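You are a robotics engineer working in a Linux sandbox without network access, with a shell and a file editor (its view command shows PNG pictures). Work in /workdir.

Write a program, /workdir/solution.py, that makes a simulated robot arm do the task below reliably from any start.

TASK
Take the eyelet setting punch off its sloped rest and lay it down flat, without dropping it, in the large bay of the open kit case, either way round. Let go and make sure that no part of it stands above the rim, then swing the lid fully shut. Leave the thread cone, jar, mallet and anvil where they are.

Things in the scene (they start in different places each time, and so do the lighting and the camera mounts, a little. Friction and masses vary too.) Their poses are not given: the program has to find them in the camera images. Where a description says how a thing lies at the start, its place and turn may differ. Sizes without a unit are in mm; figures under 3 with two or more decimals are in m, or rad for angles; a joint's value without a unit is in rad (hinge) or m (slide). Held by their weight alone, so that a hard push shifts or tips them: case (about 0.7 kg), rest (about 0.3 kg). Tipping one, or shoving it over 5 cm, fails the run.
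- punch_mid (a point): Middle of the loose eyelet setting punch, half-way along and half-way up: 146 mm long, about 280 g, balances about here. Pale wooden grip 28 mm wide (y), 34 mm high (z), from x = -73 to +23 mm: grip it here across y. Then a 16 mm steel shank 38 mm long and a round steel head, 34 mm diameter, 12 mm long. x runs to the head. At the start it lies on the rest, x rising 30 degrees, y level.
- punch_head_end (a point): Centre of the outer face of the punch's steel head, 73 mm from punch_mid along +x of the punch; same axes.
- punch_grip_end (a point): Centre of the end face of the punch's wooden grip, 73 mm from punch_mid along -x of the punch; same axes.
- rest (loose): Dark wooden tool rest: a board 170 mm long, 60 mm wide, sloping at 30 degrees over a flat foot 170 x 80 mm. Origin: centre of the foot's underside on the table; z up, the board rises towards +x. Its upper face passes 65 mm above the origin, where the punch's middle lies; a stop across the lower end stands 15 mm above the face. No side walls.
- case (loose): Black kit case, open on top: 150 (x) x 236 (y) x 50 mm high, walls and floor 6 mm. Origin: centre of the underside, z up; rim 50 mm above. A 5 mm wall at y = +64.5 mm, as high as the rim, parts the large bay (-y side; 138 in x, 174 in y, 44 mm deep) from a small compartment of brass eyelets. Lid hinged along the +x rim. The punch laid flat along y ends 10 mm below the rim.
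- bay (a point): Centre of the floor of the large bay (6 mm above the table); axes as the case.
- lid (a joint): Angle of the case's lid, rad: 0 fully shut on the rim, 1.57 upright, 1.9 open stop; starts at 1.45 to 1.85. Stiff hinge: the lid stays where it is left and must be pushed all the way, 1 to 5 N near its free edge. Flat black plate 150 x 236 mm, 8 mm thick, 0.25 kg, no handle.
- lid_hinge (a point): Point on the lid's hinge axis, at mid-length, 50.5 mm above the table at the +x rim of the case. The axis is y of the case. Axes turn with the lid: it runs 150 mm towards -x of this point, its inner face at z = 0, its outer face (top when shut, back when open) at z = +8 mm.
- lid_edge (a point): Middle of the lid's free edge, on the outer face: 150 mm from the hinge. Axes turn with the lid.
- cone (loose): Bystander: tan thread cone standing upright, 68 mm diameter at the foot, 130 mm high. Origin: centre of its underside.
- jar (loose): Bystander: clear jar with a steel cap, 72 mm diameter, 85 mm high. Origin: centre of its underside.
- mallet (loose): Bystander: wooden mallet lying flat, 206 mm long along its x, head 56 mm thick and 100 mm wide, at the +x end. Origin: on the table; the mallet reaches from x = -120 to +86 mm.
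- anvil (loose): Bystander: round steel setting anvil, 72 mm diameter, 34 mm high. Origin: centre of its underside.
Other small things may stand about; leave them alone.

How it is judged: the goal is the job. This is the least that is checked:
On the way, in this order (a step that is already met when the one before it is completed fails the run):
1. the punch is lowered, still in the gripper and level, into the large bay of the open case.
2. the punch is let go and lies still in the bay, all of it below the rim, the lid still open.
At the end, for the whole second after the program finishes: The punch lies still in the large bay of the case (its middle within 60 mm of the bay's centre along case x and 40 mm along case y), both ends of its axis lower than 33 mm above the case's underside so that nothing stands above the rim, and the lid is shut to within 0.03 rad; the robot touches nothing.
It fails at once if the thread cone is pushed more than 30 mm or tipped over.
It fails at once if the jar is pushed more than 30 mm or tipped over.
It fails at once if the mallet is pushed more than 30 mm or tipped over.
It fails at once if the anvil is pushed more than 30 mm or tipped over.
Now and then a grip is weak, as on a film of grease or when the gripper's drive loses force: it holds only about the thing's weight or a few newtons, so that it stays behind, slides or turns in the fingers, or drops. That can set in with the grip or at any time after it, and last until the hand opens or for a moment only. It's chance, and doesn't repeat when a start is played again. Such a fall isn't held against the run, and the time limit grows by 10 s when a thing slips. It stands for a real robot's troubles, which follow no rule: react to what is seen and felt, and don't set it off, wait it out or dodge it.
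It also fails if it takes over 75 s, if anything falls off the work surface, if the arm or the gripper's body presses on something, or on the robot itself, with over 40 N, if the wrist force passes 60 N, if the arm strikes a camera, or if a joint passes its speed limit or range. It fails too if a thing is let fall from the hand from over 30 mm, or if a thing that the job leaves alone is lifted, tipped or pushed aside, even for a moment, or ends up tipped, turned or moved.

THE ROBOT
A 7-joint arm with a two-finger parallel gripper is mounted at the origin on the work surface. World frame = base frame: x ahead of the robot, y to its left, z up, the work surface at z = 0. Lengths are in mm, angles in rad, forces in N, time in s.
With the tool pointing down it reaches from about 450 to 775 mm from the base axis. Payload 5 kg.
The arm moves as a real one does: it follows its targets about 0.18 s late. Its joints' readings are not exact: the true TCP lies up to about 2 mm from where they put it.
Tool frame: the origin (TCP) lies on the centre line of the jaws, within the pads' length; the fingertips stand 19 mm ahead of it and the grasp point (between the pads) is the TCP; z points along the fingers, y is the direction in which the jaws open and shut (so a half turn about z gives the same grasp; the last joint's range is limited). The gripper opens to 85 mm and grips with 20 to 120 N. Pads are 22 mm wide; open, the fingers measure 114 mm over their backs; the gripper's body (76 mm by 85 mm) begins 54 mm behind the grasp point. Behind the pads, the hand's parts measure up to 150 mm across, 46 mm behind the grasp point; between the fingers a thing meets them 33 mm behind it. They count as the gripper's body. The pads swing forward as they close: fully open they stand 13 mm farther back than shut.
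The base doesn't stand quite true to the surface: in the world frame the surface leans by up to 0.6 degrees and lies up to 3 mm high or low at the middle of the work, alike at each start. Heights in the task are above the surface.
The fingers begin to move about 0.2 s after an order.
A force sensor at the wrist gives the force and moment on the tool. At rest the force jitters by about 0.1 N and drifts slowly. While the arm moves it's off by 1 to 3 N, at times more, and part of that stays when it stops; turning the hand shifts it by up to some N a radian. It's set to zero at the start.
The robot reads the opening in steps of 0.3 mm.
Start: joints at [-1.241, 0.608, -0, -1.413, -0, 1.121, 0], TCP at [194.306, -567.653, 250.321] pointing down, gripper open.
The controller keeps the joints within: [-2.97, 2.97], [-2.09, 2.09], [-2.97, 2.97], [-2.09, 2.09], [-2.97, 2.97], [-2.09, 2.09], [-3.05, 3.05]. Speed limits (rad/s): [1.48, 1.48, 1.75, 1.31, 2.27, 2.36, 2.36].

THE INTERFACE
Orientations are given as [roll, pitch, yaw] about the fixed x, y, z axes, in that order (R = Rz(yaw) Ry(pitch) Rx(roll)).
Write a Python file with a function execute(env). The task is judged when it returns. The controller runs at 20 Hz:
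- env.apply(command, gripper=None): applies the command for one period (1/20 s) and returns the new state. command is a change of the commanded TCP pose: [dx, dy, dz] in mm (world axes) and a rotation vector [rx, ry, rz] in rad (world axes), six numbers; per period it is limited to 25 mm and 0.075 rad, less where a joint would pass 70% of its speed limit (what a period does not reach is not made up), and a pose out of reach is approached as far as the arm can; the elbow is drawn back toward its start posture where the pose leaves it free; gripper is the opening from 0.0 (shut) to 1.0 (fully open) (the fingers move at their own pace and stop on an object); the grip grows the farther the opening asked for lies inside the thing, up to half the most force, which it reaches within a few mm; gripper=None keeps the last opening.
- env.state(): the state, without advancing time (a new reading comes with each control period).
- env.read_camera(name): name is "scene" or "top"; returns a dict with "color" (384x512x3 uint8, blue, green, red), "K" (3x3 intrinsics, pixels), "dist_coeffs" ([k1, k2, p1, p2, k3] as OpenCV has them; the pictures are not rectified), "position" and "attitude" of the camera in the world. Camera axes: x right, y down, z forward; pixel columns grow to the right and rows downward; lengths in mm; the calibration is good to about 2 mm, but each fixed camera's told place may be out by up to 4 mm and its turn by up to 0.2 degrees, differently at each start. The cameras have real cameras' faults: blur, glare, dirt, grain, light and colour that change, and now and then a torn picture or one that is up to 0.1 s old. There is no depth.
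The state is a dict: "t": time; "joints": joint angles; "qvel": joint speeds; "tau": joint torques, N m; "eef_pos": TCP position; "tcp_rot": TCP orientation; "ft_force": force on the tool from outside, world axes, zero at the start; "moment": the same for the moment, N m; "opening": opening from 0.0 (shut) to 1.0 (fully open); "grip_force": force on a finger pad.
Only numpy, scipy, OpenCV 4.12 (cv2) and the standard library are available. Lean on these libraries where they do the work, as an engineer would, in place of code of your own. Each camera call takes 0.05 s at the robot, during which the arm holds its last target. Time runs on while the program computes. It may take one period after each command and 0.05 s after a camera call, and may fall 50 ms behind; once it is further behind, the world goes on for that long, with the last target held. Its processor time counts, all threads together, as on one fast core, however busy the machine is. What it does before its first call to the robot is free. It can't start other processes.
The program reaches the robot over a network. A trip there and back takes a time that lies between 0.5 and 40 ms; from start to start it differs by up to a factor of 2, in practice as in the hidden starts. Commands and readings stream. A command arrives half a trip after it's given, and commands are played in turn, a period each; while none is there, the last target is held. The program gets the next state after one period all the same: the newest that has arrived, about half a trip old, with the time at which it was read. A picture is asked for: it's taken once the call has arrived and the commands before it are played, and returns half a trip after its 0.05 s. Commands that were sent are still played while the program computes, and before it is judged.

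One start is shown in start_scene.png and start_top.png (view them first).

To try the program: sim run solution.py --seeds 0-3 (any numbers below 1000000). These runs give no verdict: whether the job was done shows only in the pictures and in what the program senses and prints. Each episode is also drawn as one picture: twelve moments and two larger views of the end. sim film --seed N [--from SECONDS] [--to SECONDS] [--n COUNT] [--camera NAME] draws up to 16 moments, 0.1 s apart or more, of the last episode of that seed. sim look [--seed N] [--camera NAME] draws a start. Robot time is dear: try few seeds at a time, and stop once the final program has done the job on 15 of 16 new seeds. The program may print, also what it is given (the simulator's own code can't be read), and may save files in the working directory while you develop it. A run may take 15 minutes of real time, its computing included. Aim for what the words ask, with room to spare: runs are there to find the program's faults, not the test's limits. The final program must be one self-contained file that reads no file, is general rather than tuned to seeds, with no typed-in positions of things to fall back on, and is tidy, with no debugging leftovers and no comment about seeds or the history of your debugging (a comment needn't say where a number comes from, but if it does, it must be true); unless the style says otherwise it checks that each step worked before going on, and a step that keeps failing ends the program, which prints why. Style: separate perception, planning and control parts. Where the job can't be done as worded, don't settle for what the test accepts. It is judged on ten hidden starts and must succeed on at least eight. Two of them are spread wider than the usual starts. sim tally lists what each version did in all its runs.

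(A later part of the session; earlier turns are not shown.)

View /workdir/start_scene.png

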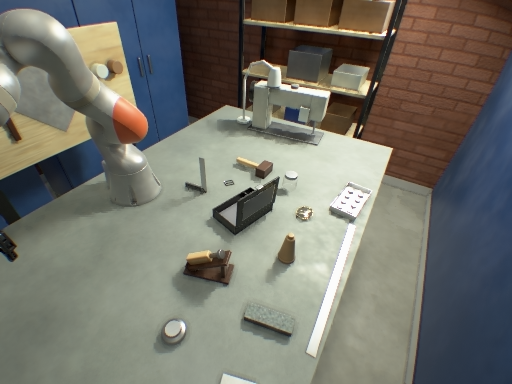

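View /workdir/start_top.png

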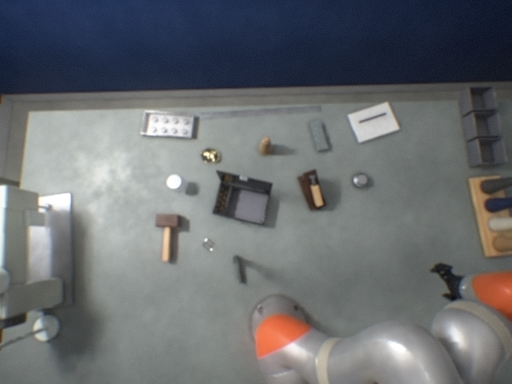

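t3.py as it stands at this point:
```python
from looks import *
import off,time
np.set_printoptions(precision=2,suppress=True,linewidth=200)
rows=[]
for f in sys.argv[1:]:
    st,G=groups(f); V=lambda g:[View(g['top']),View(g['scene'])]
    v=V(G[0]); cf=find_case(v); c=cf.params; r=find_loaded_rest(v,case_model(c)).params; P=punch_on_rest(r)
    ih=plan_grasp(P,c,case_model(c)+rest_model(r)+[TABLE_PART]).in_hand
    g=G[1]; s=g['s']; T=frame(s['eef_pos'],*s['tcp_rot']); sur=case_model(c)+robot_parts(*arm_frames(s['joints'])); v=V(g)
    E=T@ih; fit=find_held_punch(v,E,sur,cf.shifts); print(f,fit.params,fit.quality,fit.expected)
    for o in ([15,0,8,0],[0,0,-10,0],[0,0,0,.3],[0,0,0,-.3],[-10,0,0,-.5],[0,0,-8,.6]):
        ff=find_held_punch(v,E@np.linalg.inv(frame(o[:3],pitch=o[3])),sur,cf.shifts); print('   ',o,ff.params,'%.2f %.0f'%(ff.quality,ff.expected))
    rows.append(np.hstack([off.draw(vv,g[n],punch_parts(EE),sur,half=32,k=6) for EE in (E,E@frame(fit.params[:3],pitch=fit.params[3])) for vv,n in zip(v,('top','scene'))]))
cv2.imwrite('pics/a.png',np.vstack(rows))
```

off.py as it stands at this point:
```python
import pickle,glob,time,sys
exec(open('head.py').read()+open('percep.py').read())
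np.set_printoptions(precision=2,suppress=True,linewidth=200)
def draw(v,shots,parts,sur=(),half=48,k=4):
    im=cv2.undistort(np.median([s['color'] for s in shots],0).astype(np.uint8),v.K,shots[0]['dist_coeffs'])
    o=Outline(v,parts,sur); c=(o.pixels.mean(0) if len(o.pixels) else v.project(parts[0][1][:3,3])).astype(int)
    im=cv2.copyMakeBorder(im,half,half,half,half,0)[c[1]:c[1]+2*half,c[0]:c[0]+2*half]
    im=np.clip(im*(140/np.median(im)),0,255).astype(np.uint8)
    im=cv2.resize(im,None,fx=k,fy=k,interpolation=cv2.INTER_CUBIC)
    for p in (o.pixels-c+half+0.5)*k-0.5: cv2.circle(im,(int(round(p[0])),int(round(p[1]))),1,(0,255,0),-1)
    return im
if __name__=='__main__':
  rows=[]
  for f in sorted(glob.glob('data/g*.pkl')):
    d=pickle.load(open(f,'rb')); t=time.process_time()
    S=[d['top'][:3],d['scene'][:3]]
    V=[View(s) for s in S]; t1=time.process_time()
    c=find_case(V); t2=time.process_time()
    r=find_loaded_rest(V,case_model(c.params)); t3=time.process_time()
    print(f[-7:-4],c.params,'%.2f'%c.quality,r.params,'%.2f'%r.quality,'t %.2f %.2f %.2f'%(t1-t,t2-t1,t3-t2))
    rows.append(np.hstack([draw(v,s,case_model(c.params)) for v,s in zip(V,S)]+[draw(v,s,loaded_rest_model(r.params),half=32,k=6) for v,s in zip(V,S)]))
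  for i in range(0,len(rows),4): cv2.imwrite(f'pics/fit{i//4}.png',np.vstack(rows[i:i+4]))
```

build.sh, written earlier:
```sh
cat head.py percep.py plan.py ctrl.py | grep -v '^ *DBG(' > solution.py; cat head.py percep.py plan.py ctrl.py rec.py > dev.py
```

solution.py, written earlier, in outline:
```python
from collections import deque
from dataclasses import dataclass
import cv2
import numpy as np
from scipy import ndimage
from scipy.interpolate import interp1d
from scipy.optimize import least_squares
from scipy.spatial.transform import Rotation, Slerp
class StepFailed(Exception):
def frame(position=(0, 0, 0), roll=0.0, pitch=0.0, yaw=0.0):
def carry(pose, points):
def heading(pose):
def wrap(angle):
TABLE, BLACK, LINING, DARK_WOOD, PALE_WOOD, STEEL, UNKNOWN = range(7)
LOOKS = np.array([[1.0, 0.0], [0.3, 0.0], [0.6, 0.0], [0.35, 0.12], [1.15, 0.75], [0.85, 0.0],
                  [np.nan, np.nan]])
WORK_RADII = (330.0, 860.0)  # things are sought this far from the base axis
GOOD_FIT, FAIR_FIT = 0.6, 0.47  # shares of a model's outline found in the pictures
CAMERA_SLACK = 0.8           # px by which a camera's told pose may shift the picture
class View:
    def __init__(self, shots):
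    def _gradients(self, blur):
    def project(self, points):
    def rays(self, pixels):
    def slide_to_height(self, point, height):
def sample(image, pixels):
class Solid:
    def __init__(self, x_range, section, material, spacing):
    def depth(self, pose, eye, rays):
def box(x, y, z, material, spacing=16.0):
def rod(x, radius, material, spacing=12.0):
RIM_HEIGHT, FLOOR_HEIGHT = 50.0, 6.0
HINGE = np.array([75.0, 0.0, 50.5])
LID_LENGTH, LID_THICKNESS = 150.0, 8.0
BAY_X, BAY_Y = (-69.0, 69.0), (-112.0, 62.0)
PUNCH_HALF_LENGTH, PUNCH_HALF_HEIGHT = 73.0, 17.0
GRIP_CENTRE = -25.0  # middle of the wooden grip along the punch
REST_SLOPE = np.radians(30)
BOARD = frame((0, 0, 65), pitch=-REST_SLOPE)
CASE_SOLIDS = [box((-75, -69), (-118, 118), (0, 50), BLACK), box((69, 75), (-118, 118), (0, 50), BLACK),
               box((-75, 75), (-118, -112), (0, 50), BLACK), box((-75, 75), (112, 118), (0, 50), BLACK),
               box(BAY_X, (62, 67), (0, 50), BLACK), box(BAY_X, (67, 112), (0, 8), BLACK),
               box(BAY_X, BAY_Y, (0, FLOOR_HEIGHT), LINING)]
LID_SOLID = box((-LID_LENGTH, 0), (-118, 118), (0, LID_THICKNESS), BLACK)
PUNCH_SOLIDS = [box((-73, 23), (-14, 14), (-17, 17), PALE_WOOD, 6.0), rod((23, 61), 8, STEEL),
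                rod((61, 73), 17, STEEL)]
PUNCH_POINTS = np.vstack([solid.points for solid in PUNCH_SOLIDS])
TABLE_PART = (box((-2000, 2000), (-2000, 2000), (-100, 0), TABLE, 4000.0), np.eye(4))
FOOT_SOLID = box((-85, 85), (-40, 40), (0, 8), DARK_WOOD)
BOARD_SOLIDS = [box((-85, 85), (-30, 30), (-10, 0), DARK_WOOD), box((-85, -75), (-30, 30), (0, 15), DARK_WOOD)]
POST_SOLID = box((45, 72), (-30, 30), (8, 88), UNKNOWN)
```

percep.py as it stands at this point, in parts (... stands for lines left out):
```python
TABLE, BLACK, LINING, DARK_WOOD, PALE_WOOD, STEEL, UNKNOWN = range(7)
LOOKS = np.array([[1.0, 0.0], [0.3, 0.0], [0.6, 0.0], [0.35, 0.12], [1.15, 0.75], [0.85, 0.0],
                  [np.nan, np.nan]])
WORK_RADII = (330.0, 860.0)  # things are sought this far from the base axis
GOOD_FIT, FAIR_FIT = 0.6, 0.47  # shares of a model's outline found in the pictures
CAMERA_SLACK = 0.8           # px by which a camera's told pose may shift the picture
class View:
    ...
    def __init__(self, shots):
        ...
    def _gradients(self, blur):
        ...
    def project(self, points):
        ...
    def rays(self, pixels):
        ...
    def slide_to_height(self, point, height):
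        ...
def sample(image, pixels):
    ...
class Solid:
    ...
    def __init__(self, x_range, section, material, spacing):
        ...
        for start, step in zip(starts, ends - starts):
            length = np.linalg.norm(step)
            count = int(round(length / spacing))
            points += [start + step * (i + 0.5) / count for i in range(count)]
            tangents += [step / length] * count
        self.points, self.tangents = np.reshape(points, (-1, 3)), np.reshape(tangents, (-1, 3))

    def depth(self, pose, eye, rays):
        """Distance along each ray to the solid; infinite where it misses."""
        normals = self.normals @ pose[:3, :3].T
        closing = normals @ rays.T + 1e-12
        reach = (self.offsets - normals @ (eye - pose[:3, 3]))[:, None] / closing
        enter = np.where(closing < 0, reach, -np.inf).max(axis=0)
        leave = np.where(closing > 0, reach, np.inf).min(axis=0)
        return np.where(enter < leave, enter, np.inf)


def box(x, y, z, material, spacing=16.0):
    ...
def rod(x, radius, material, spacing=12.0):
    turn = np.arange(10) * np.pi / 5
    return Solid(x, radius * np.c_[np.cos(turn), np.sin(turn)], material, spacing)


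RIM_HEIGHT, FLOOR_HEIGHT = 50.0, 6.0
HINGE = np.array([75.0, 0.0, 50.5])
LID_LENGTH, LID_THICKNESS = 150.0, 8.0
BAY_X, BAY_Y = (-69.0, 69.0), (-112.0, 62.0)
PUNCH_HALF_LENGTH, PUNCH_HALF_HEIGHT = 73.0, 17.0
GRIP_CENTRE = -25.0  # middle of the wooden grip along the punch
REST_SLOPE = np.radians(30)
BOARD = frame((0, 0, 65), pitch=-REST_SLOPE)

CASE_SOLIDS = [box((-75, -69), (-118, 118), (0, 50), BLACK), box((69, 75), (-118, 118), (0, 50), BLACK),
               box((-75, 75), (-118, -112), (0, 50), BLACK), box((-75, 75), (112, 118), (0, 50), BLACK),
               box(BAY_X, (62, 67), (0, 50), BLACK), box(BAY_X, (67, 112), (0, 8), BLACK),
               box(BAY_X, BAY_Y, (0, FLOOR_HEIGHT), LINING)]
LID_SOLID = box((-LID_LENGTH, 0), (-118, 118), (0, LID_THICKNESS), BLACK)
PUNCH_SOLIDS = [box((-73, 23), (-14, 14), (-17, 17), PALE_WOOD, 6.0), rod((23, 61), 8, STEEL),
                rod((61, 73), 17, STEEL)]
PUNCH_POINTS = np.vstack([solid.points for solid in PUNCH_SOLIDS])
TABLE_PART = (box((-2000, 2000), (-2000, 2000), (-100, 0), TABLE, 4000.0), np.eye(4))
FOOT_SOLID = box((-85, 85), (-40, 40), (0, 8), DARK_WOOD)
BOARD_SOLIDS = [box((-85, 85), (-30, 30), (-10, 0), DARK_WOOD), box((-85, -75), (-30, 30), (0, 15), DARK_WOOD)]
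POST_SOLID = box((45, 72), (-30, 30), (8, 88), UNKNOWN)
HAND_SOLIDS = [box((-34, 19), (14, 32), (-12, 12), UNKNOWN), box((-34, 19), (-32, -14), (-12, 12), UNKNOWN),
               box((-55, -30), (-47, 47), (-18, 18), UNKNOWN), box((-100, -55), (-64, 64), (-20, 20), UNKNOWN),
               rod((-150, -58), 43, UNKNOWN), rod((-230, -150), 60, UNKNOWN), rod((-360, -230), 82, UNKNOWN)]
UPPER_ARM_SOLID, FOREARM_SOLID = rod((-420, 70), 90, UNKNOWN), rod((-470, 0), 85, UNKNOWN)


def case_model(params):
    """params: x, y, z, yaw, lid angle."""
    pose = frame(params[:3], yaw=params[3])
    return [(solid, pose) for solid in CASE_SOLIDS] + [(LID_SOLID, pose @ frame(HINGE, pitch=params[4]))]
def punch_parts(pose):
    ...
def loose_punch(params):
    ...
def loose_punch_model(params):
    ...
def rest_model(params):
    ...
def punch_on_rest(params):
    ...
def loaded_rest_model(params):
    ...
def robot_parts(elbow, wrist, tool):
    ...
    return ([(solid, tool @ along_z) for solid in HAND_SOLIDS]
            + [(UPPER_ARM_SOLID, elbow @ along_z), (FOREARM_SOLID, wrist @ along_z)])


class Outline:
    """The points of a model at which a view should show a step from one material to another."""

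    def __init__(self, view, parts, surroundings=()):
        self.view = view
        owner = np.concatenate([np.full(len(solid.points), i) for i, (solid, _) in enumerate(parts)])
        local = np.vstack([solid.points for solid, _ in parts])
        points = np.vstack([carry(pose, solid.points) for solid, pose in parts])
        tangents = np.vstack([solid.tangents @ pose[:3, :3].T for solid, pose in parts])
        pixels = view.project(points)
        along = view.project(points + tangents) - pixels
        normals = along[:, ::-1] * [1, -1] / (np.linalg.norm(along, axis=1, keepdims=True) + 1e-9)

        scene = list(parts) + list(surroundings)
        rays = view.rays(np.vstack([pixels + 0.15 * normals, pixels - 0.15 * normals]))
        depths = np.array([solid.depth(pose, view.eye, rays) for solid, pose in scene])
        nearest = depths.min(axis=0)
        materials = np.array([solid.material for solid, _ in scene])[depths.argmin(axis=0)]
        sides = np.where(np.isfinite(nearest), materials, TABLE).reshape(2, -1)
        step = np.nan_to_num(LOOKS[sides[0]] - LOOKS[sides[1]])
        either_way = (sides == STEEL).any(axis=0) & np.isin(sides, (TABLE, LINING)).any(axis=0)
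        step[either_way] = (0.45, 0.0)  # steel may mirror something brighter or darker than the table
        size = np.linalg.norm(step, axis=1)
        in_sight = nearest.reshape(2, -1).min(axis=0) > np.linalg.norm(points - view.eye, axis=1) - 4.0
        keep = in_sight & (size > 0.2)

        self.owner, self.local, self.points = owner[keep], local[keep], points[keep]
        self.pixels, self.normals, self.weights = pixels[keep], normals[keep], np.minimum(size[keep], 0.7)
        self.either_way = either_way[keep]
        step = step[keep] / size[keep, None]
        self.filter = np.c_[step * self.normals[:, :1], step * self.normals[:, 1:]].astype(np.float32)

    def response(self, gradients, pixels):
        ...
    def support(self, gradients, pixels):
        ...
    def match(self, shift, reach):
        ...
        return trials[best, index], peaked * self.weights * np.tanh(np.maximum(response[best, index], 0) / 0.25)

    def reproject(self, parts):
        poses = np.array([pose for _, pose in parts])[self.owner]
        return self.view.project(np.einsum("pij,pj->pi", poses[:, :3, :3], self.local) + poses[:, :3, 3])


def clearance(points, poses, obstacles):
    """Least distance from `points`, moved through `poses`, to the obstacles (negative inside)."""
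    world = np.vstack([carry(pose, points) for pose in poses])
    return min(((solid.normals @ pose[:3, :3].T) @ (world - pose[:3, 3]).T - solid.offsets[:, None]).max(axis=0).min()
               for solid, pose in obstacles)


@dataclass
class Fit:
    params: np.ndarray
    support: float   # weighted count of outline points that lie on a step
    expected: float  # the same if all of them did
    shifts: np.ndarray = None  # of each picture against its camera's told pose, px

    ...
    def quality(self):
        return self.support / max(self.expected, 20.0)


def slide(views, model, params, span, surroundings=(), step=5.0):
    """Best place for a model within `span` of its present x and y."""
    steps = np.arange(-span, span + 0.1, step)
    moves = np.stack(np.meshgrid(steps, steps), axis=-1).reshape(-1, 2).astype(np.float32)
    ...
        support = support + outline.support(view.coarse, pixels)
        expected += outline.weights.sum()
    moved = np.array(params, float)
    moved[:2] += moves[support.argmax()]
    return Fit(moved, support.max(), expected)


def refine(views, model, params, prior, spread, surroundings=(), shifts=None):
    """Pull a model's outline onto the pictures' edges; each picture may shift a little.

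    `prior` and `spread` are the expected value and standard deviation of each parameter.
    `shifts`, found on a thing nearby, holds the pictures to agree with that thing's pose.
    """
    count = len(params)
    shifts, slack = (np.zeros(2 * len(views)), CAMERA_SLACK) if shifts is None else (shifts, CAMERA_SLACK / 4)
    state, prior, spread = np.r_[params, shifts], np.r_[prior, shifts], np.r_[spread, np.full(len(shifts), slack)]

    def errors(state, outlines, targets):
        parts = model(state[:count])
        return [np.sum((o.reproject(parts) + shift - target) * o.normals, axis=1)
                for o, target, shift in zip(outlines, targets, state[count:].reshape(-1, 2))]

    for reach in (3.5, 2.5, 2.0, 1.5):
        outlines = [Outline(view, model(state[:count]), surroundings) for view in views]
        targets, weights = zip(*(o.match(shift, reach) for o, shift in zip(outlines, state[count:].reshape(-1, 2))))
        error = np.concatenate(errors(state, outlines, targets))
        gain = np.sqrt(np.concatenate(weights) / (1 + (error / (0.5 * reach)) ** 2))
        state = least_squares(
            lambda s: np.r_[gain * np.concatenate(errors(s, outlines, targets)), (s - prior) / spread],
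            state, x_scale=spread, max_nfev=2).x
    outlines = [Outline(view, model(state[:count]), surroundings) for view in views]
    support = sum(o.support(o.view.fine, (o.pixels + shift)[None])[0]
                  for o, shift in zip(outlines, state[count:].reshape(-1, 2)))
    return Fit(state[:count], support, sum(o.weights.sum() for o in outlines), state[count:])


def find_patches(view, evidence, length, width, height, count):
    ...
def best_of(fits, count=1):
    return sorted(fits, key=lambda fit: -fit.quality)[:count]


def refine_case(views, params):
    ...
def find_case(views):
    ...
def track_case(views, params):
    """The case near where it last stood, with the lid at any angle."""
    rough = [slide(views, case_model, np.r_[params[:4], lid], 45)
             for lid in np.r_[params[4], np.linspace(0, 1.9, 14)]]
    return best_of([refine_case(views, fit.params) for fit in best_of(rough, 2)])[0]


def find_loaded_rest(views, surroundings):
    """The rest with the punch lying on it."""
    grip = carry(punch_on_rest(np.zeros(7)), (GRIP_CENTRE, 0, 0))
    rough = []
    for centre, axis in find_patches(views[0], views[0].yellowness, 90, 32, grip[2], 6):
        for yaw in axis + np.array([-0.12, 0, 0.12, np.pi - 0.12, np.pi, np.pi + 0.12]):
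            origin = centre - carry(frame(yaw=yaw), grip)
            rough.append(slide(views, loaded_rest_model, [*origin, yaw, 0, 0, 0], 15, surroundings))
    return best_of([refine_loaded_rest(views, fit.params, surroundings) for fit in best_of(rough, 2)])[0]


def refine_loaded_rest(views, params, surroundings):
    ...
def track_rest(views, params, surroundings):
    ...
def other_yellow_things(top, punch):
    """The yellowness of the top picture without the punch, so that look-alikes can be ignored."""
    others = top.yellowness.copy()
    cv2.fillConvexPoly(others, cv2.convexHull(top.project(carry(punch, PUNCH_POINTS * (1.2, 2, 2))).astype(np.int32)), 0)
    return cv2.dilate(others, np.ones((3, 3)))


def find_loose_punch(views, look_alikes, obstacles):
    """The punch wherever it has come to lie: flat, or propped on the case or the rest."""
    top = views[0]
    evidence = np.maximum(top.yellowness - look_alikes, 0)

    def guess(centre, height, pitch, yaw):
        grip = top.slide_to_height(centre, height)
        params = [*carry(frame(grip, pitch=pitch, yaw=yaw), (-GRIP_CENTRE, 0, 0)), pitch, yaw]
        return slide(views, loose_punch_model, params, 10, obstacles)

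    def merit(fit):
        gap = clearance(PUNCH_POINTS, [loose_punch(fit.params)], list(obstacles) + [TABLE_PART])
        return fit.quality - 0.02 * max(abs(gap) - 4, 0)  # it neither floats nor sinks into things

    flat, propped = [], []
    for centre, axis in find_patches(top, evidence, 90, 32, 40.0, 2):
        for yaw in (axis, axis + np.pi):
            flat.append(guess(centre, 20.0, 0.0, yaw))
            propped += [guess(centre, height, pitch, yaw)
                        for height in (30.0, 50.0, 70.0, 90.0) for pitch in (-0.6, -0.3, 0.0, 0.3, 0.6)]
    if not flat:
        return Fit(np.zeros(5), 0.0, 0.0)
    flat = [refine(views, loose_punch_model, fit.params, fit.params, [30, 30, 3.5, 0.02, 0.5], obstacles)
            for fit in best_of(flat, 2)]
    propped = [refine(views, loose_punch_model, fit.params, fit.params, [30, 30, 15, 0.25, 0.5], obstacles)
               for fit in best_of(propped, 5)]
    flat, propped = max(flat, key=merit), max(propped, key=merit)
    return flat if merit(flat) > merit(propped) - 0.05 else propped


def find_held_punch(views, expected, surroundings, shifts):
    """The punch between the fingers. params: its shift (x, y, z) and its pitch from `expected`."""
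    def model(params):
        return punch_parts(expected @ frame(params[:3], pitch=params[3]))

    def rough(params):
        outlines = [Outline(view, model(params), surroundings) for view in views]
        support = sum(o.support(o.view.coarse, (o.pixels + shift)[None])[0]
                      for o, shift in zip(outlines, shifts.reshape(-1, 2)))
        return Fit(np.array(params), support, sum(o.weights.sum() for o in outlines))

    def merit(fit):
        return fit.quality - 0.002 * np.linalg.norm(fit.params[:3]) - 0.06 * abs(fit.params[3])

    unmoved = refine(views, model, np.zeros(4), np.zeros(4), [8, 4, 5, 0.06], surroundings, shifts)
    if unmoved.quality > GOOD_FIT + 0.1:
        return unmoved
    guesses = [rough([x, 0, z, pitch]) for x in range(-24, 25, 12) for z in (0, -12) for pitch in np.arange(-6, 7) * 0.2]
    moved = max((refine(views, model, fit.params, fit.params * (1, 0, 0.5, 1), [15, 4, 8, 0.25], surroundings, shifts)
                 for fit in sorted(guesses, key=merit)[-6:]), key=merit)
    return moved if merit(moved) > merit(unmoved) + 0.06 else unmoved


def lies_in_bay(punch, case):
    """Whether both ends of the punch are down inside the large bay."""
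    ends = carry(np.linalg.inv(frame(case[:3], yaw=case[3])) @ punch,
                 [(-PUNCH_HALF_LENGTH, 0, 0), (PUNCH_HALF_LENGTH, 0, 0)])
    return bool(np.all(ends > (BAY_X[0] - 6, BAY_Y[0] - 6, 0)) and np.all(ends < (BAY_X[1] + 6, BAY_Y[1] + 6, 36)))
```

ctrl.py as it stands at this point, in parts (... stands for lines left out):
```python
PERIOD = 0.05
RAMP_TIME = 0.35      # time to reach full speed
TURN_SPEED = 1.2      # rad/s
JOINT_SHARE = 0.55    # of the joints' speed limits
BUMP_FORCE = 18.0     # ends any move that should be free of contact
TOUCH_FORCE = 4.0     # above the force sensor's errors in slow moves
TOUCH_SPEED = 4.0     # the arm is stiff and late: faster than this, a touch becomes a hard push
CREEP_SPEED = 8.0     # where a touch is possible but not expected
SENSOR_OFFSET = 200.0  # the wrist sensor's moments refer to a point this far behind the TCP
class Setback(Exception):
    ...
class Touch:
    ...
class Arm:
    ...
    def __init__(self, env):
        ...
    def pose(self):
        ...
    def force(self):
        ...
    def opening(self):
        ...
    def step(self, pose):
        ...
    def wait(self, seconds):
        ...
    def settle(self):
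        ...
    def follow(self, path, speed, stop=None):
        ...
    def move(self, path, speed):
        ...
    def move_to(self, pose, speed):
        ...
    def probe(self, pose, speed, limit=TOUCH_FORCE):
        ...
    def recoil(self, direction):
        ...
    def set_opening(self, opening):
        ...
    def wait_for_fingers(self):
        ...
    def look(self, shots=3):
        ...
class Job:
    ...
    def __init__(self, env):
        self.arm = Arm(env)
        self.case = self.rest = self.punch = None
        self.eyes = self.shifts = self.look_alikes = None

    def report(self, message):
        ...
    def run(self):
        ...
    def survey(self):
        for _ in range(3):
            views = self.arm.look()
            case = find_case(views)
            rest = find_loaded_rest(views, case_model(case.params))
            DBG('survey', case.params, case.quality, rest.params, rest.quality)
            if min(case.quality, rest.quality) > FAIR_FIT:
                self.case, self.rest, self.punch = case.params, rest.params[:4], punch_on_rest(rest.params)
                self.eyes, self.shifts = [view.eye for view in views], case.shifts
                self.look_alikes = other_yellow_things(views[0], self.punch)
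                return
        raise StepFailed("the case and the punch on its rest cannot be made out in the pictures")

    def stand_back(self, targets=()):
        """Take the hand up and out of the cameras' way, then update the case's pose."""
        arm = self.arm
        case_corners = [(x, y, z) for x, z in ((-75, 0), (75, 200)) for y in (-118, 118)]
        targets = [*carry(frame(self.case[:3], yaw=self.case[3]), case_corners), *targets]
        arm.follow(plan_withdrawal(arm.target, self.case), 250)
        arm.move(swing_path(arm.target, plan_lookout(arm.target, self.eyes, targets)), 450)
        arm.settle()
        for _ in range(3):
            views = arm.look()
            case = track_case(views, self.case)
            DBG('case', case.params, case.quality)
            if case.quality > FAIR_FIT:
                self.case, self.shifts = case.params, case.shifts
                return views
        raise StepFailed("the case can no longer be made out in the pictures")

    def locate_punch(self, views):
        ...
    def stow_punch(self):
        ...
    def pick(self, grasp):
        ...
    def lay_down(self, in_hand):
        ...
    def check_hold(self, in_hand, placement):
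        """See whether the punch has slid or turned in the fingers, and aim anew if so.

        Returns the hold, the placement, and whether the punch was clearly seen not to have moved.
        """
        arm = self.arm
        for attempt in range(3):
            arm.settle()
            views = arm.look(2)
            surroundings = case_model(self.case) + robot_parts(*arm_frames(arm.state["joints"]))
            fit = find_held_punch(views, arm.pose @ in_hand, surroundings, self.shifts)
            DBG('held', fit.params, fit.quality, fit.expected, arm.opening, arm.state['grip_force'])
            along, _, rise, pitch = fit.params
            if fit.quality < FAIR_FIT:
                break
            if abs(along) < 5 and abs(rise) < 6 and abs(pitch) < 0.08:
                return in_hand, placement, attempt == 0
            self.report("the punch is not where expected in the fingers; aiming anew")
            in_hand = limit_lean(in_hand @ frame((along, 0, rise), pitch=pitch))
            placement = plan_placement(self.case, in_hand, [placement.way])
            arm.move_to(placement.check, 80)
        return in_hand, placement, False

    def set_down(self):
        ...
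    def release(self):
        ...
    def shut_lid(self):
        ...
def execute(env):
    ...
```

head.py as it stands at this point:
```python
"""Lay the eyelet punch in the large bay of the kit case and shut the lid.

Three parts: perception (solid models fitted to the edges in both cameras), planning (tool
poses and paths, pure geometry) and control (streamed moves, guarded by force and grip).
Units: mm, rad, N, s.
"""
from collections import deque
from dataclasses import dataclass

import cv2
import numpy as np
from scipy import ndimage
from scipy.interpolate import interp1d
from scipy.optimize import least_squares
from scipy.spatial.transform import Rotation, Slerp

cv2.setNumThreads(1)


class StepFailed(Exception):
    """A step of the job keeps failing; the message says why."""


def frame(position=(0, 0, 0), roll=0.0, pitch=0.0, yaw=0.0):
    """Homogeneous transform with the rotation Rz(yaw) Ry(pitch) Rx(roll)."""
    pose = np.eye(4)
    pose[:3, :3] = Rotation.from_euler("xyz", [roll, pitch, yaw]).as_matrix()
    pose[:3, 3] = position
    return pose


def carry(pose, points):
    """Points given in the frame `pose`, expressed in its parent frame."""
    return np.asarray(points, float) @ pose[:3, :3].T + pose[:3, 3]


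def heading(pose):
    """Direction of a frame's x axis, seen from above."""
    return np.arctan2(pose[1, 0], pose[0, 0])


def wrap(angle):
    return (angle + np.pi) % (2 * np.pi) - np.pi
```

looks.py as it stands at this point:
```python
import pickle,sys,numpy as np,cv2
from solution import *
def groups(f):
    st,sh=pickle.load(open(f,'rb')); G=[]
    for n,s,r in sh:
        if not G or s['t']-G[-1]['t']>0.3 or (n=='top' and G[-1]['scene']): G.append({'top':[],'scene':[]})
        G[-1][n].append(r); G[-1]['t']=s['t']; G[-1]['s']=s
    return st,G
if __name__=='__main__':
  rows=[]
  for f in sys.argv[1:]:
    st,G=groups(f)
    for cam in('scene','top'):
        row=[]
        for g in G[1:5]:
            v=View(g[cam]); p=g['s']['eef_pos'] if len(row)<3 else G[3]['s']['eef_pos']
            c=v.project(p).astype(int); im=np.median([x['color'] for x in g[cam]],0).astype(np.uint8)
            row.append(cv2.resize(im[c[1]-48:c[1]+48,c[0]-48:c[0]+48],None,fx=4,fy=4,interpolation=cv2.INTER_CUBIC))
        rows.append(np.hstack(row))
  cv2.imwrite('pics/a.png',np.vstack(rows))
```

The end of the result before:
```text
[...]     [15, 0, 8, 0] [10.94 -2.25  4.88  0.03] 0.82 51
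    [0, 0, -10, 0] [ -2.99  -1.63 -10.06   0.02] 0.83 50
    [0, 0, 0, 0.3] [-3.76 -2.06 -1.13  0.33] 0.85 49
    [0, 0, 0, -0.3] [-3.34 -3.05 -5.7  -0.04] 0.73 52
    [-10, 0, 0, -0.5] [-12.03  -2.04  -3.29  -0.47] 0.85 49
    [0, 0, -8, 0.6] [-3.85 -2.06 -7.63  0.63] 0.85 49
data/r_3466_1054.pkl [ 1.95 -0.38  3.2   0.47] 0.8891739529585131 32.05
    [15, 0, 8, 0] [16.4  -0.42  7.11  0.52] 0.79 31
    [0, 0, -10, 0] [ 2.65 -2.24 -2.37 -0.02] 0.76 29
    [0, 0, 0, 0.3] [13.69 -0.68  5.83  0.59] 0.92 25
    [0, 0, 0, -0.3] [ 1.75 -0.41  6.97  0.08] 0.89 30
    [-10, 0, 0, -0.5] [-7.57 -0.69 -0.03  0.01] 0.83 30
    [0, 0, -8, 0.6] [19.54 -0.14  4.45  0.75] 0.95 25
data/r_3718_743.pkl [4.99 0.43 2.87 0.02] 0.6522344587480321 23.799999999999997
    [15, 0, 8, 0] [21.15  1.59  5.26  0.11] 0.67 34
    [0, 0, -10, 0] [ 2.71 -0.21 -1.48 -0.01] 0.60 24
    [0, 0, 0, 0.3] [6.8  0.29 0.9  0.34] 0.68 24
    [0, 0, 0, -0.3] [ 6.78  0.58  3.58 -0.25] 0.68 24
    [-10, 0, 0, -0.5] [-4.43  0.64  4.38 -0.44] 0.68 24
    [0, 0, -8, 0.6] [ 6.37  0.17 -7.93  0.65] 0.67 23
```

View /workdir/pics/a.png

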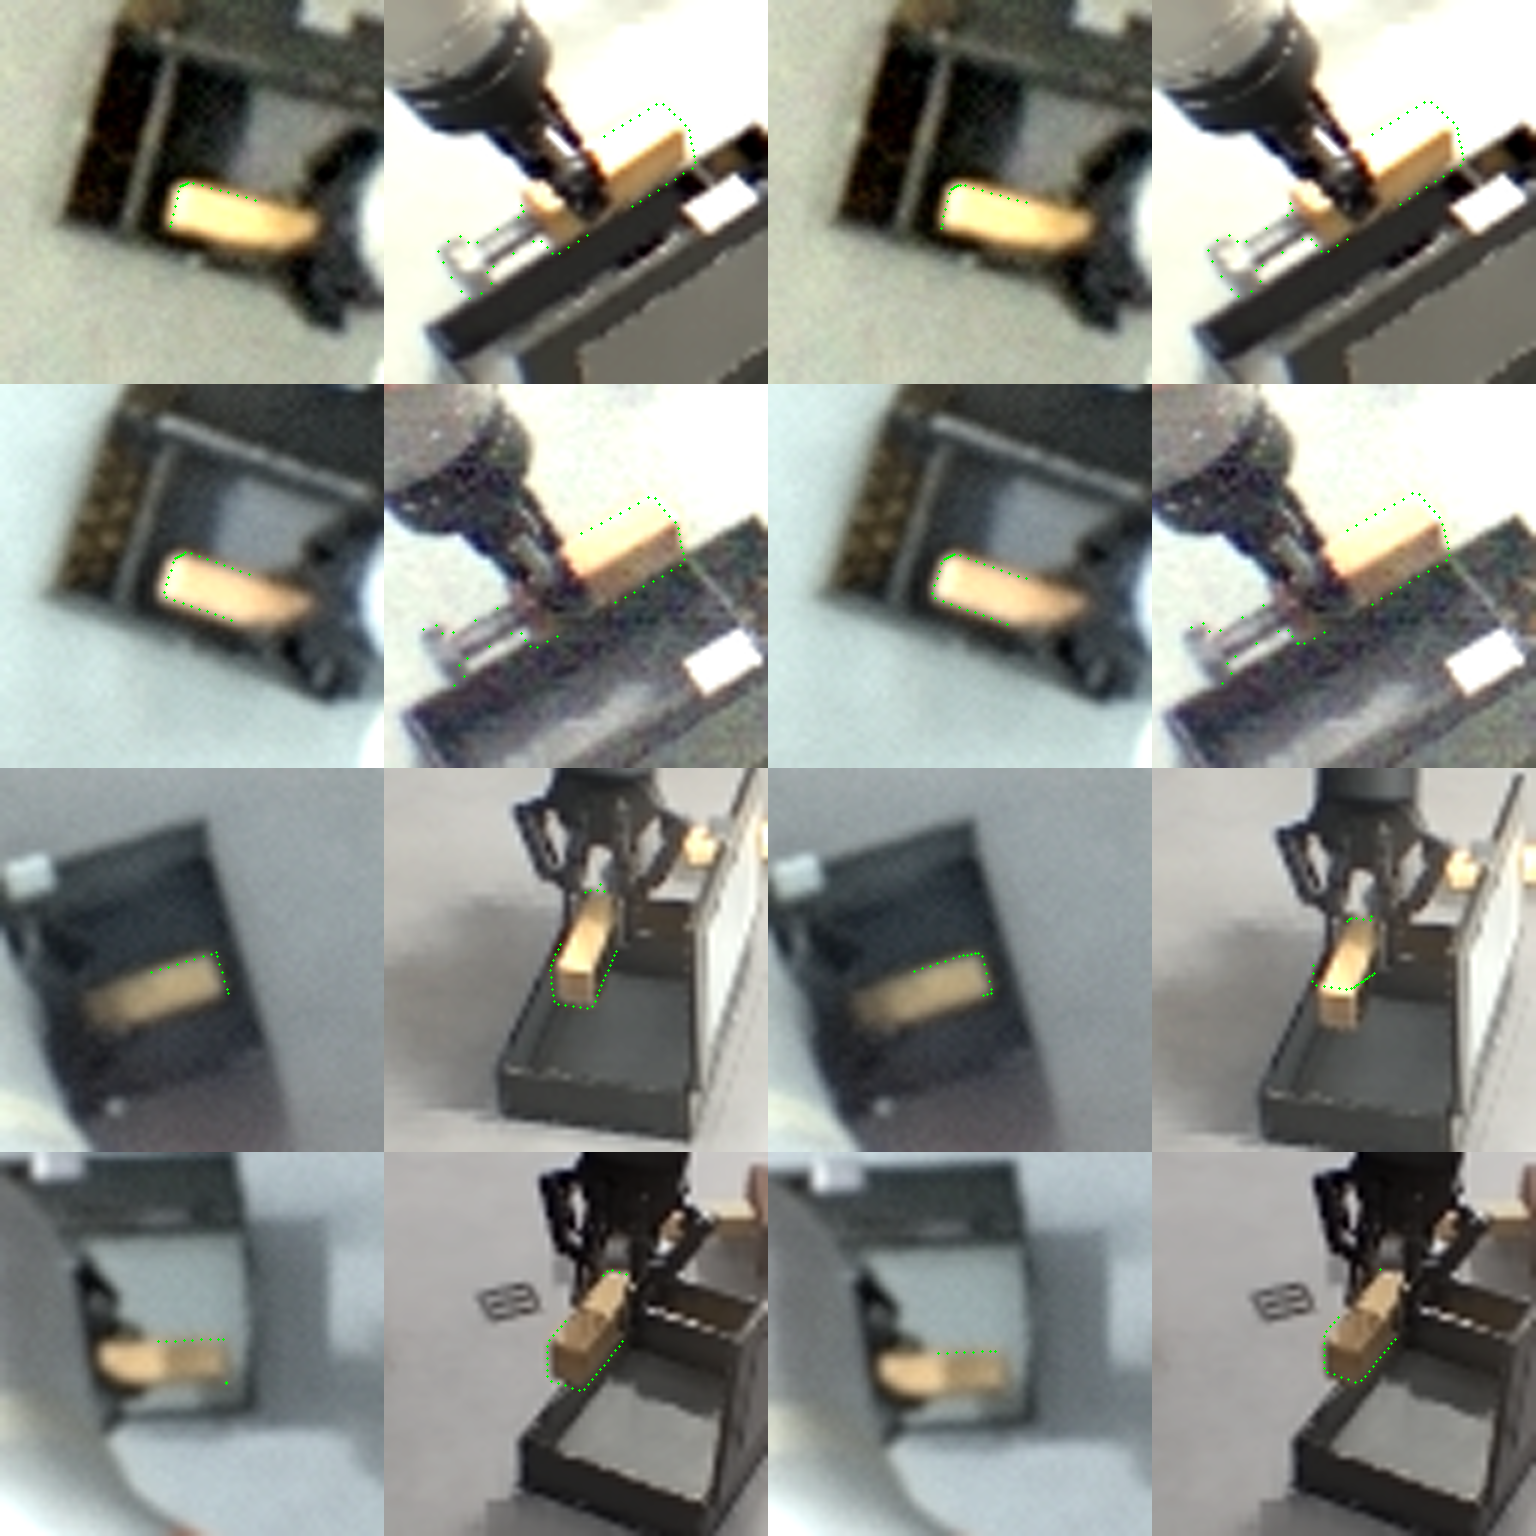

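```bash
cd /workdir; python3 - <<'E'
s=open('percep.py').read()
s=s.replace('''    def depth(self, pose, eye, rays):
        """Distance along each ray to the solid; infinite where it misses."""
''','''    def crossing(self, pose, eye, rays):
        """Distances along each ray at which it enters and leaves the solid (in reverse if it misses)."""
''').replace('''        enter = np.where(closing < 0, reach, -np.inf).max(axis=0)
        leave = np.where(closing > 0, reach, np.inf).min(axis=0)
''','''        return np.where(closing < 0, reach, -np.inf).max(axis=0), np.where(closing > 0, reach, np.inf).min(axis=0)

    def depth(self, pose, eye, rays):
        """Distance along each ray to the solid; infinite where it misses."""
        enter, leave = self.crossing(pose, eye, rays)
''')
s=s.replace('''def clearance(''','''class WoodPatch:
    """The pixels of a view around a point, each voting for or against showing the wooden grip."""

    def __init__(self, view, centre, surroundings):
        self.eye = view.eye
        radius = int(115 * view.K[0, 0] / np.linalg.norm(centre - view.eye))
        offsets = np.stack(np.meshgrid(*[np.arange(-radius, radius + 1)] * 2), axis=-1)
        pixels = np.round(view.project(centre)) + offsets
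        brightness, yellowness = sample(view.features, pixels).reshape(-1, 2).T
        self.rays = view.rays(pixels.reshape(-1, 2))
        self.free_depth = np.min([solid.depth(pose, view.eye, self.rays) for solid, pose in surroundings], axis=0)
        wood = yellowness / (0.5 + 0.5 * brightness)
        in_sight = self.free_depth > np.linalg.norm(centre - view.eye) - 30
        level = np.clip(np.percentile(wood * in_sight, 99), 0.25, 0.6)
        self.votes = np.clip(2 * wood / level - 1, -1, 1)

    def vote(self, punch):
        """Sum of the votes of the pixels that the grip would cover, and their number."""
        enter, leave = PUNCH_SOLIDS[0].crossing(punch, self.eye, self.rays)
        cover = np.clip((leave - enter) / 10, 0, 1) * (enter < self.free_depth)
        return np.array([cover @ self.votes, cover.sum()])


def clearance(''')
s=s.replace('''        return self.support / max(self.expected, 20.0)
''','''        return self.support / max(self.expected, 20.0)

    @property
    def evidence(self):
        """Ranks rival fits: edges found count for a fit, edges missed against it."""
        return self.support - 0.35 * self.expected
''')
s=s.replace("key=lambda fit: -fit.quality)[:count]","key=lambda fit: -fit.evidence)[:count]")
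a=s.index('def find_loose_punch'); b=s.index('def lies_in_bay')
s=s[:a]+'''def find_loose_punch(views, look_alikes, obstacles):
    """The punch wherever it has come to lie: flat, or propped on the case or the rest."""
    evidence = np.maximum(views[0].yellowness - look_alikes, 0)
    best = Fit(np.zeros(5), 0.0, 0.0)
    for centre, axis in find_patches(views[0], evidence, 90, 32, 40.0, 3):
        best = max(best, fit_loose_punch(views, centre, axis, obstacles), key=lambda fit: fit.quality)
        if best.quality > GOOD_FIT:
            break
    return best


def fit_loose_punch(views, centre, axis, obstacles):
    """The punch whose grip the top camera sees at `centre`, lying along `axis`."""
    patches = [WoodPatch(view, centre, obstacles) for view in views]

    def guess(height, pitch, yaw):
        grip = views[0].slide_to_height(centre, height)
        params = [*carry(frame(grip, pitch=pitch, yaw=yaw), (-GRIP_CENTRE, 0, 0)), pitch, yaw]
        return slide(views, loose_punch_model, params, 10, obstacles)

    def merit(fit):
        punch = loose_punch(fit.params)
        gap = clearance(PUNCH_POINTS, [punch], obstacles + [TABLE_PART])  # it neither floats nor sinks in
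        return fit.evidence + 0.08 * sum(patch.vote(punch)[0] for patch in patches) - max(abs(gap) - 4, 0)

    def polish(fits, spread):
        return max((refine(views, loose_punch_model, fit.params, fit.params, spread, obstacles) for fit in fits), key=merit)

    flat = polish([guess(20.0, 0.0, yaw) for yaw in (axis, axis + np.pi)], [30, 30, 3.5, 0.02, 0.5])
    propped = [guess(height, pitch, yaw) for yaw in (axis, axis + np.pi)
               for height in (30.0, 48.0, 66.0, 84.0) for pitch in (-0.6, -0.3, 0.0, 0.3, 0.6)]
    propped = polish(sorted(propped, key=merit)[-5:], [30, 30, 15, 0.25, 0.5])
    return flat if merit(flat) > merit(propped) - 4 else propped


def find_held_punch(views, expected, surroundings):
    """How the punch has moved between the fingers from the pose `expected`.

    Returns its slide along and up and its pitch, or None if the grip is not clearly seen.
    Small offsets are put down to the cameras and reported as zero.
    """
    patches = [WoodPatch(view, expected[:3, 3], surroundings) for view in views]
    scale = np.array([10.0, 4.0, 6.0, 0.15])

    def tally(offset):
        return sum(patch.vote(expected @ frame(offset[:3], pitch=offset[3])) for patch in patches)

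    def polish(offset, limits):
        found = minimize(lambda x: -tally(x * scale)[0], offset / scale, method="Powell",
                         bounds=np.c_[-limits / scale, limits / scale], options={"xtol": 0.05, "ftol": 0.01})
        return found.x * scale

    unmoved = polish(np.zeros(4), np.array([5.0, 5.0, 5.0, 0.05]))
    guesses = [np.array([x, unmoved[1], z, pitch]) for x in range(-30, 31, 10) for z in (-16, -8, 0)
               for pitch in np.arange(-8, 9) * 0.16]
    moved = polish(max(guesses, key=lambda offset: tally(offset)[0]), np.array([40.0, 5.0, 22.0, 1.5]))
    has_moved = tally(moved)[0] > 1.08 * tally(unmoved)[0] + 4
    DBG('held', unmoved, tally(unmoved), moved, tally(moved))
    votes, area = tally(moved if has_moved else unmoved)
    if votes < max(0.4 * area, 25):
        return None
    return moved[[0, 2, 3]] * has_moved


'''+s[b:]
# per-camera shifts are no longer handed from one fit to another
s=s.replace("    shifts: np.ndarray = None  # of each picture against its camera's told pose, px\n","")
s=s.replace("surroundings=(), shifts=None):","surroundings=()):")
s=s.replace("    `shifts`, found on a thing nearby, holds the pictures to agree with that thing's pose.\n","")
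s=s.replace('''    shifts, slack = (np.zeros(2 * len(views)), CAMERA_SLACK) if shifts is None else (shifts, CAMERA_SLACK / 4)
    state, prior, spread = np.r_[params, shifts], np.r_[prior, shifts], np.r_[spread, np.full(len(shifts), slack)]
''','''    shifts = np.zeros(2 * len(views))
    state, prior, spread = np.r_[params, shifts], np.r_[prior, shifts], np.r_[spread, shifts + CAMERA_SLACK]
''').replace("for o in outlines), state[count:])","for o in outlines))")
s=s.replace("UPPER_ARM_SOLID, FOREARM_SOLID = rod((-420, 70), 90, UNKNOWN), rod((-470, 0), 85, UNKNOWN)","UPPER_ARM_SOLID, FOREARM_SOLID = rod((-420, 60), 80, UNKNOWN), rod((-460, 0), 70, UNKNOWN)")
s=s.replace("for fit in best_of(rough, 2)])[0]\n\n\ndef find_loaded","for fit in best_of(rough, 3)])[0]\n\n\ndef find_loaded")
open('percep.py','w').write(s)
s=open('ctrl.py').read()
s=s.replace("self.eyes = self.shifts = self.look_alikes = None","self.eyes = self.look_alikes = None")
s=s.replace("self.eyes, self.shifts = [view.eye for view in views], case.shifts","self.eyes = [view.eye for view in views]")
s=s.replace("self.case, self.shifts = case.params, case.shifts\n","self.case = case.params\n")
a=s.index("            fit = find_held_punch"); b=s.index("            self.report(\"the punch is not where")
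s=s[:a]+'''            offset = find_held_punch(views, arm.pose @ in_hand, surroundings)
            if offset is None:
                break
            if not offset.any():
                return in_hand, placement, attempt == 0
            along, rise, pitch = offset
'''+s[b:]
open('ctrl.py','w').write(s)
E
sed -i 's/import least_squares/import least_squares, minimize/' head.py; sh build.sh
sed -i 's/^from solution import/from dev import/' looks.py
cat > t3.py <<'E'
from looks import *
import time,dev
np.set_printoptions(precision=2,suppress=True,linewidth=200)
for f in sys.argv[1:]:
    st,G=groups(f); V=lambda g:[View(g['top']),View(g['scene'])]
    v=V(G[0]); cf=find_case(v); c=cf.params; r=find_loaded_rest(v,case_model(c)).params; P=punch_on_rest(r); la=other_yellow_things(v[0],P)
    ih=plan_grasp(P,c,case_model(c)+rest_model(r)+[TABLE_PART]).in_hand
    g=G[1]; s=g['s']; T=frame(s['eef_pos'],*s['tcp_rot']); sur=case_model(c)+robot_parts(*arm_frames(s['joints'])); v=V(g)
    E=T@ih; print(f)
    for o in ([0,0,0,0],[15,0,8,0],[0,0,-10,0],[0,0,0,.3],[0,0,0,-.3],[-10,0,0,-.5],[0,0,-8,.6]):
        t=time.process_time(); ff=find_held_punch(v,E@np.linalg.inv(frame(o[:3],pitch=o[3])),sur); print('       =>',o,ff,'%.2f'%(time.process_time()-t))
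    for g in G:
        if len(g['top'])==3:
            v=V(g); k=track_case(v,c); p=find_loose_punch(v,la,case_model(k.params)+rest_model(r)); print('  case',k.params,'%.2f'%k.quality,p.params,'%.2f'%p.quality)
    print('  onrest',P[:3,3],heading(P))
E
OMP_NUM_THREADS=1 python3 t3.py data/r_*.pkl;  OMP_NUM_THREADS=1 python3 off.py
```

```text
data/r_3426_777.pkl
    held [-3.7  -2.18  1.94 -0.  ] [220.33 305.78] [-4.04 -2.88  0.68  0.01] [219.59 305.11]
       => [0, 0, 0, 0] [-0.  0.  0.] 0.43
    held [ 4.82 -4.53  4.89  0.01] [201.19 316.78] [ 9.98 -3.54  1.55  0.14] [217.35 313.71]
       => [15, 0, 8, 0] [0. 0. 0.] 0.38
    held [-2.8  -0.54 -4.8  -0.03] [219.28 301.12] [-2.53 -2.77 -1.09 -0.16] [220.66 287.75]
       => [0, 0, -10, 0] [-0. -0. -0.] 0.49
    held [-4.26 -4.61  4.89  0.05] [208.06 291.24] [-4.43 -3.18  0.63  0.33] [219.34 306.92]
       => [0, 0, 0, 0.3] [-0.  0.  0.] 0.43
    held [-1.56  0.5  -4.89 -0.05] [213.3  311.68] [-3.14 -0.21 -1.66 -0.19] [217.01 311.08]
       => [0, 0, 0, -0.3] [-0. -0. -0.] 0.50
    held [-4.69  2.57 -4.89 -0.05] [162.13 303.49] [-12.5   -0.21  -2.69  -0.37] [216.82 311.49]
       => [-10, 0, 0, -0.5] [-12.5   -2.69  -0.37] 0.45
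    held [ 2.39 -4.86  4.89  0.05] [177.6  257.32] [ 1.01 -2.71 -0.85  0.49] [221.91 294.99]
       => [0, 0, -8, 0.6] [ 1.01 -0.85  0.49] 0.40
  case [ 474.16 -194.44   -0.32   -0.27    1.64] 0.71 [591.48 266.56  74.68  -0.52   5.86] 0.78
  case [ 474.05 -194.18   -0.41   -0.28    1.64] 0.69 [ 452.57 -214.89   19.41    0.      4.52] 0.86
  case [ 474.67 -195.55    0.74   -0.29    0.  ] 0.89 [ 439.16 -700.94   20.05   -0.      1.43] 0.29
  onrest [595.84 263.62  79.54] -0.4726158213448839
data/r_3447_856.pkl
    held [-3.39 -2.2   4.97 -0.03] [193.22 314.09] [-4.17 -2.31  0.22  0.07] [190.38 320.45]
       => [0, 0, 0, 0] [-0.  0.  0.] 0.52
    held [ 4.82 -4.04  4.89  0.05] [173.66 344.06] [11.89 -1.94 14.06 -0.04] [193.54 313.65]
       => [15, 0, 8, 0] [11.89 14.06 -0.04] 0.56
    held [-2.99 -1.58 -4.1  -0.03] [194.5  314.07] [-3.35 -2.24  0.51 -0.15] [194.5  310.43]
       => [0, 0, -10, 0] [-0.  0. -0.] 0.55
    held [-3.04 -4.92  4.89  0.05] [168.52 303.12] [-1.9  -1.88  5.63  0.28] [193.08 315.39]
       => [0, 0, 0, 0.3] [-1.9   5.63  0.28] 0.50
    held [-4.18 -1.35 -4.89 -0.05] [183.12 328.1 ] [-3.95 -2.37 -0.64 -0.22] [190.3 318.9]
       => [0, 0, 0, -0.3] [-0. -0. -0.] 0.45
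    held [-4.82 -1.11 -4.89 -0.05] [122.28 304.67] [-15.17  -2.12   2.29  -0.52] [193.08 314.92]
       => [-10, 0, 0, -0.5] [-15.17   2.29  -0.52] 0.46
    held [ 4.82 -4.9   4.89  0.05] [136.47 275.74] [ 1.48 -2.12  0.32  0.5 ] [193.85 313.49]
       => [0, 0, -8, 0.6] [1.48 0.32 0.5 ] 0.50
  case [ 522.87 -263.43   -0.34   -0.33    1.79] 0.75 [538.23 192.34  82.31  -0.53   0.06] 0.55
  case [ 522.92 -263.22   -0.42   -0.34    1.79] 0.71 [ 510.75 -229.28   21.54    0.      1.3 ] 0.79
  case [ 522.88 -263.68    0.19   -0.34    0.01] 0.87 [ 276.06 -598.04   46.92    0.6     3.26] 0.29
  onrest [538.78 193.42  80.38] 0.06918504433939485
data/r_3466_1054.pkl
    held [3.77 0.27 1.75 0.04] [133.91 230.94] [ 4.59 -0.09 -1.78  0.16] [135.79 221.4 ]
       => [0, 0, 0, 0] [ 0. -0.  0.] 0.47
    held [4.94 0.45 4.92 0.05] [ 97.92 263.49] [20.95  1.02  2.65  0.19] [133.96 216.49]
       => [15, 0, 8, 0] [20.95  2.65  0.19] 0.54
    held [ 2.67 -0.42 -4.98  0.01] [131.79 236.54] [  4.46  -0.1  -11.42   0.16] [135.78 222.05]
       => [0, 0, -10, 0] [ 0. -0.  0.] 0.47
    held [4.82 1.71 4.54 0.05] [118.69 248.89] [ 3.92  1.   -3.64  0.44] [135.78 223.03]
       => [0, 0, 0, 0.3] [ 3.92 -3.64  0.44] 0.46
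    held [ 4.82 -0.14 -2.86 -0.05] [134.62 216.29] [ 4.91  0.97 -0.54 -0.16] [135.77 223.88]
       => [0, 0, 0, -0.3] [ 0. -0. -0.] 0.50
    held [-4.82 -1.31 -2.48 -0.05] [123.01 195.05] [-5.34  1.    0.27 -0.35] [134.61 224.44]
       => [-10, 0, 0, -0.5] [-0.  0. -0.] 0.55
    held [4.82 1.56 4.8  0.05] [103.99 264.93] [  2.68   0.66 -12.59   0.75] [135.66 221.91]
       => [0, 0, -8, 0.6] [  2.68 -12.59   0.75] 0.48
  case [380.03 210.28  -1.91   0.31   1.57] 0.81 [ 551.96 -142.06   71.85   -0.54    0.35] 0.85
  case [379.95 210.5   -1.77   0.31   1.57] 0.75 [388.58 181.22  18.39   0.     1.91] 0.85
  case [379.92 210.49  -1.77   0.31   1.57] 0.75 [388.51 181.28  18.39   0.     1.91] 0.85
  case [379.73 210.39  -1.82   0.31   1.57] 0.75 [388.52 181.24  18.39   0.     1.91] 0.85
  case [379.98 210.67  -1.79   0.31   1.57] 0.75 [388.49 181.33  18.39   0.     1.91] 0.85
  onrest [ 552.47 -142.97   78.47] 0.3564856790164664
data/r_3718_743.pkl
    held [ 4.1   0.74  4.53 -0.01] [153.8  234.51] [ 0.97 -1.05 12.41 -0.12] [157.92 244.62]
       => [0, 0, 0, 0] [ 0.  0. -0.] 0.55
    held [ 4.73 -1.07  4.89  0.05] [118.25 268.98] [21.28  1.51  7.83  0.01] [149.94 224.74]
       => [15, 0, 8, 0] [21.28  7.83  0.01] 0.53
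    held [ 1.44 -1.02 -1.   -0.05] [157.14 242.09] [ 1.92 -1.05  4.07 -0.19] [158.22 245.65]
       => [0, 0, -10, 0] [ 0.  0. -0.] 0.42
    held [4.82 1.5  4.89 0.05] [149.37 246.19] [7.99 1.53 4.65 0.22] [153.07 227.13]
       => [0, 0, 0, 0.3] [0. 0. 0.] 0.48
    held [ 1.82 -1.31 -1.18 -0.05] [147.39 222.14] [-2.15 -1.04 13.7  -0.48] [158.2  245.63]
       => [0, 0, 0, -0.3] [-0.  0. -0.] 0.50
    held [-4.78 -1.03 -4.45 -0.05] [128.97 200.62] [-16.15  -1.08  10.7   -0.6 ] [156.38 248.94]
       => [-10, 0, 0, -0.5] [-16.15  10.7   -0.6 ] 0.53
    held [4.82 0.87 4.89 0.05] [141.03 260.81] [9.78 1.31 1.05 0.36] [156.   243.06]
       => [0, 0, -8, 0.6] [0. 0. 0.] 0.49
  case [547.86 234.97  -1.75   0.06   1.63] 0.79 [ 503.78 -169.2    84.88   -0.61    5.93] 0.78
  case [547.85 235.03  -1.75   0.06   1.63] 0.76 [527.95 206.87  35.45   0.13   1.55] 0.84
  case [548.66 235.22  -0.1    0.06  -0.02] 0.77 [272.57 718.42  19.81   0.     2.37] 0.34
  onrest [ 506.02 -168.65   79.06] -0.3566058099291871
g00 [ 522.99 -263.47   -0.38   -0.33    1.79] 0.75 [547.23 189.18   0.37   0.08   0.51   4.75  -0.01] 0.60 t 0.21 0.95 0.67
g01 [379.99 210.17  -1.9    0.31   1.57] 0.81 [ 560.53 -143.26   -1.91    0.35    1.2     3.09    0.01] 0.84 t 0.18 0.85 0.66
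g02 [ 474.29 -194.85   -0.22   -0.27    1.64] 0.71 [602.54 256.71   0.09   5.84  -0.02   3.33  -0.02] 0.73 t 0.16 0.93 0.71
g03 [419.97 112.82  -1.46  -0.15   1.62] 0.77 [ 448.4  -225.7    -0.63    6.04    1.09    3.12   -0.  ] 0.87 t 0.17 0.93 0.66
g04 [548.34 234.88  -1.41   0.06   1.62] 0.77 [ 514.72 -171.96   -0.19    5.93   -1.04    0.05    0.  ] 0.79 t 0.15 0.88 0.71
g05 [ 523.49 -269.96   -0.68   -0.29    1.63] 0.76 [620.18 195.92   0.13  -0.2   -1.04   3.88  -0.01] 0.74 t 0.14 0.91 0.70
g06 [441.76 346.51  -0.06   0.18   1.45] 0.76 [ 596.63 -290.58    0.13    6.21   -0.42    1.35    0.  ] 0.82 t 0.16 0.80 0.65
g07 [ 599.24 -264.81   -1.34    0.21    1.52] 0.85 [539.56 245.8   -1.33   0.27  -0.79   1.36  -0.  ] 0.86 t 0.15 0.87 0.70
g08 [ 591.4  -250.59   -0.53   -0.08    1.47] 0.73 [565.5  325.6    0.17  -0.14  -1.84  -1.04  -0.03] 0.67 t 0.15 0.93 0.65
g09 [370.8  307.36  -0.68  -0.19   1.57] 0.72 [ 550.85 -248.82    0.23    0.07   -0.95   -0.7     0.01] 0.73 t 0.13 0.89 0.71
g10 [ 448.71 -231.41   -1.35   -0.24    1.69] 0.73 [590.76 248.59  -0.55   0.18  -0.68   4.63  -0.01] 0.72 t 0.15 0.90 0.70
g11 [ 343.51 -277.64   -1.8    -0.32    1.72] 0.77 [452.49 149.13  -0.91   5.97   1.29   1.84   0.  ] 0.78 t 0.15 0.83 0.64
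g12 [406.28 213.24  -2.79  -0.22   1.5 ] 0.81 [ 535.77 -288.11   -1.9     6.19   -1.49   -4.61   -0.01] 0.79 t 0.14 0.88 0.74
g13 [417.   138.06  -1.92  -0.16   1.57] 0.84 [ 537.75 -286.69   -0.74    5.92   -0.47   -1.73    0.01] 0.84 t 0.16 0.85 0.68
```

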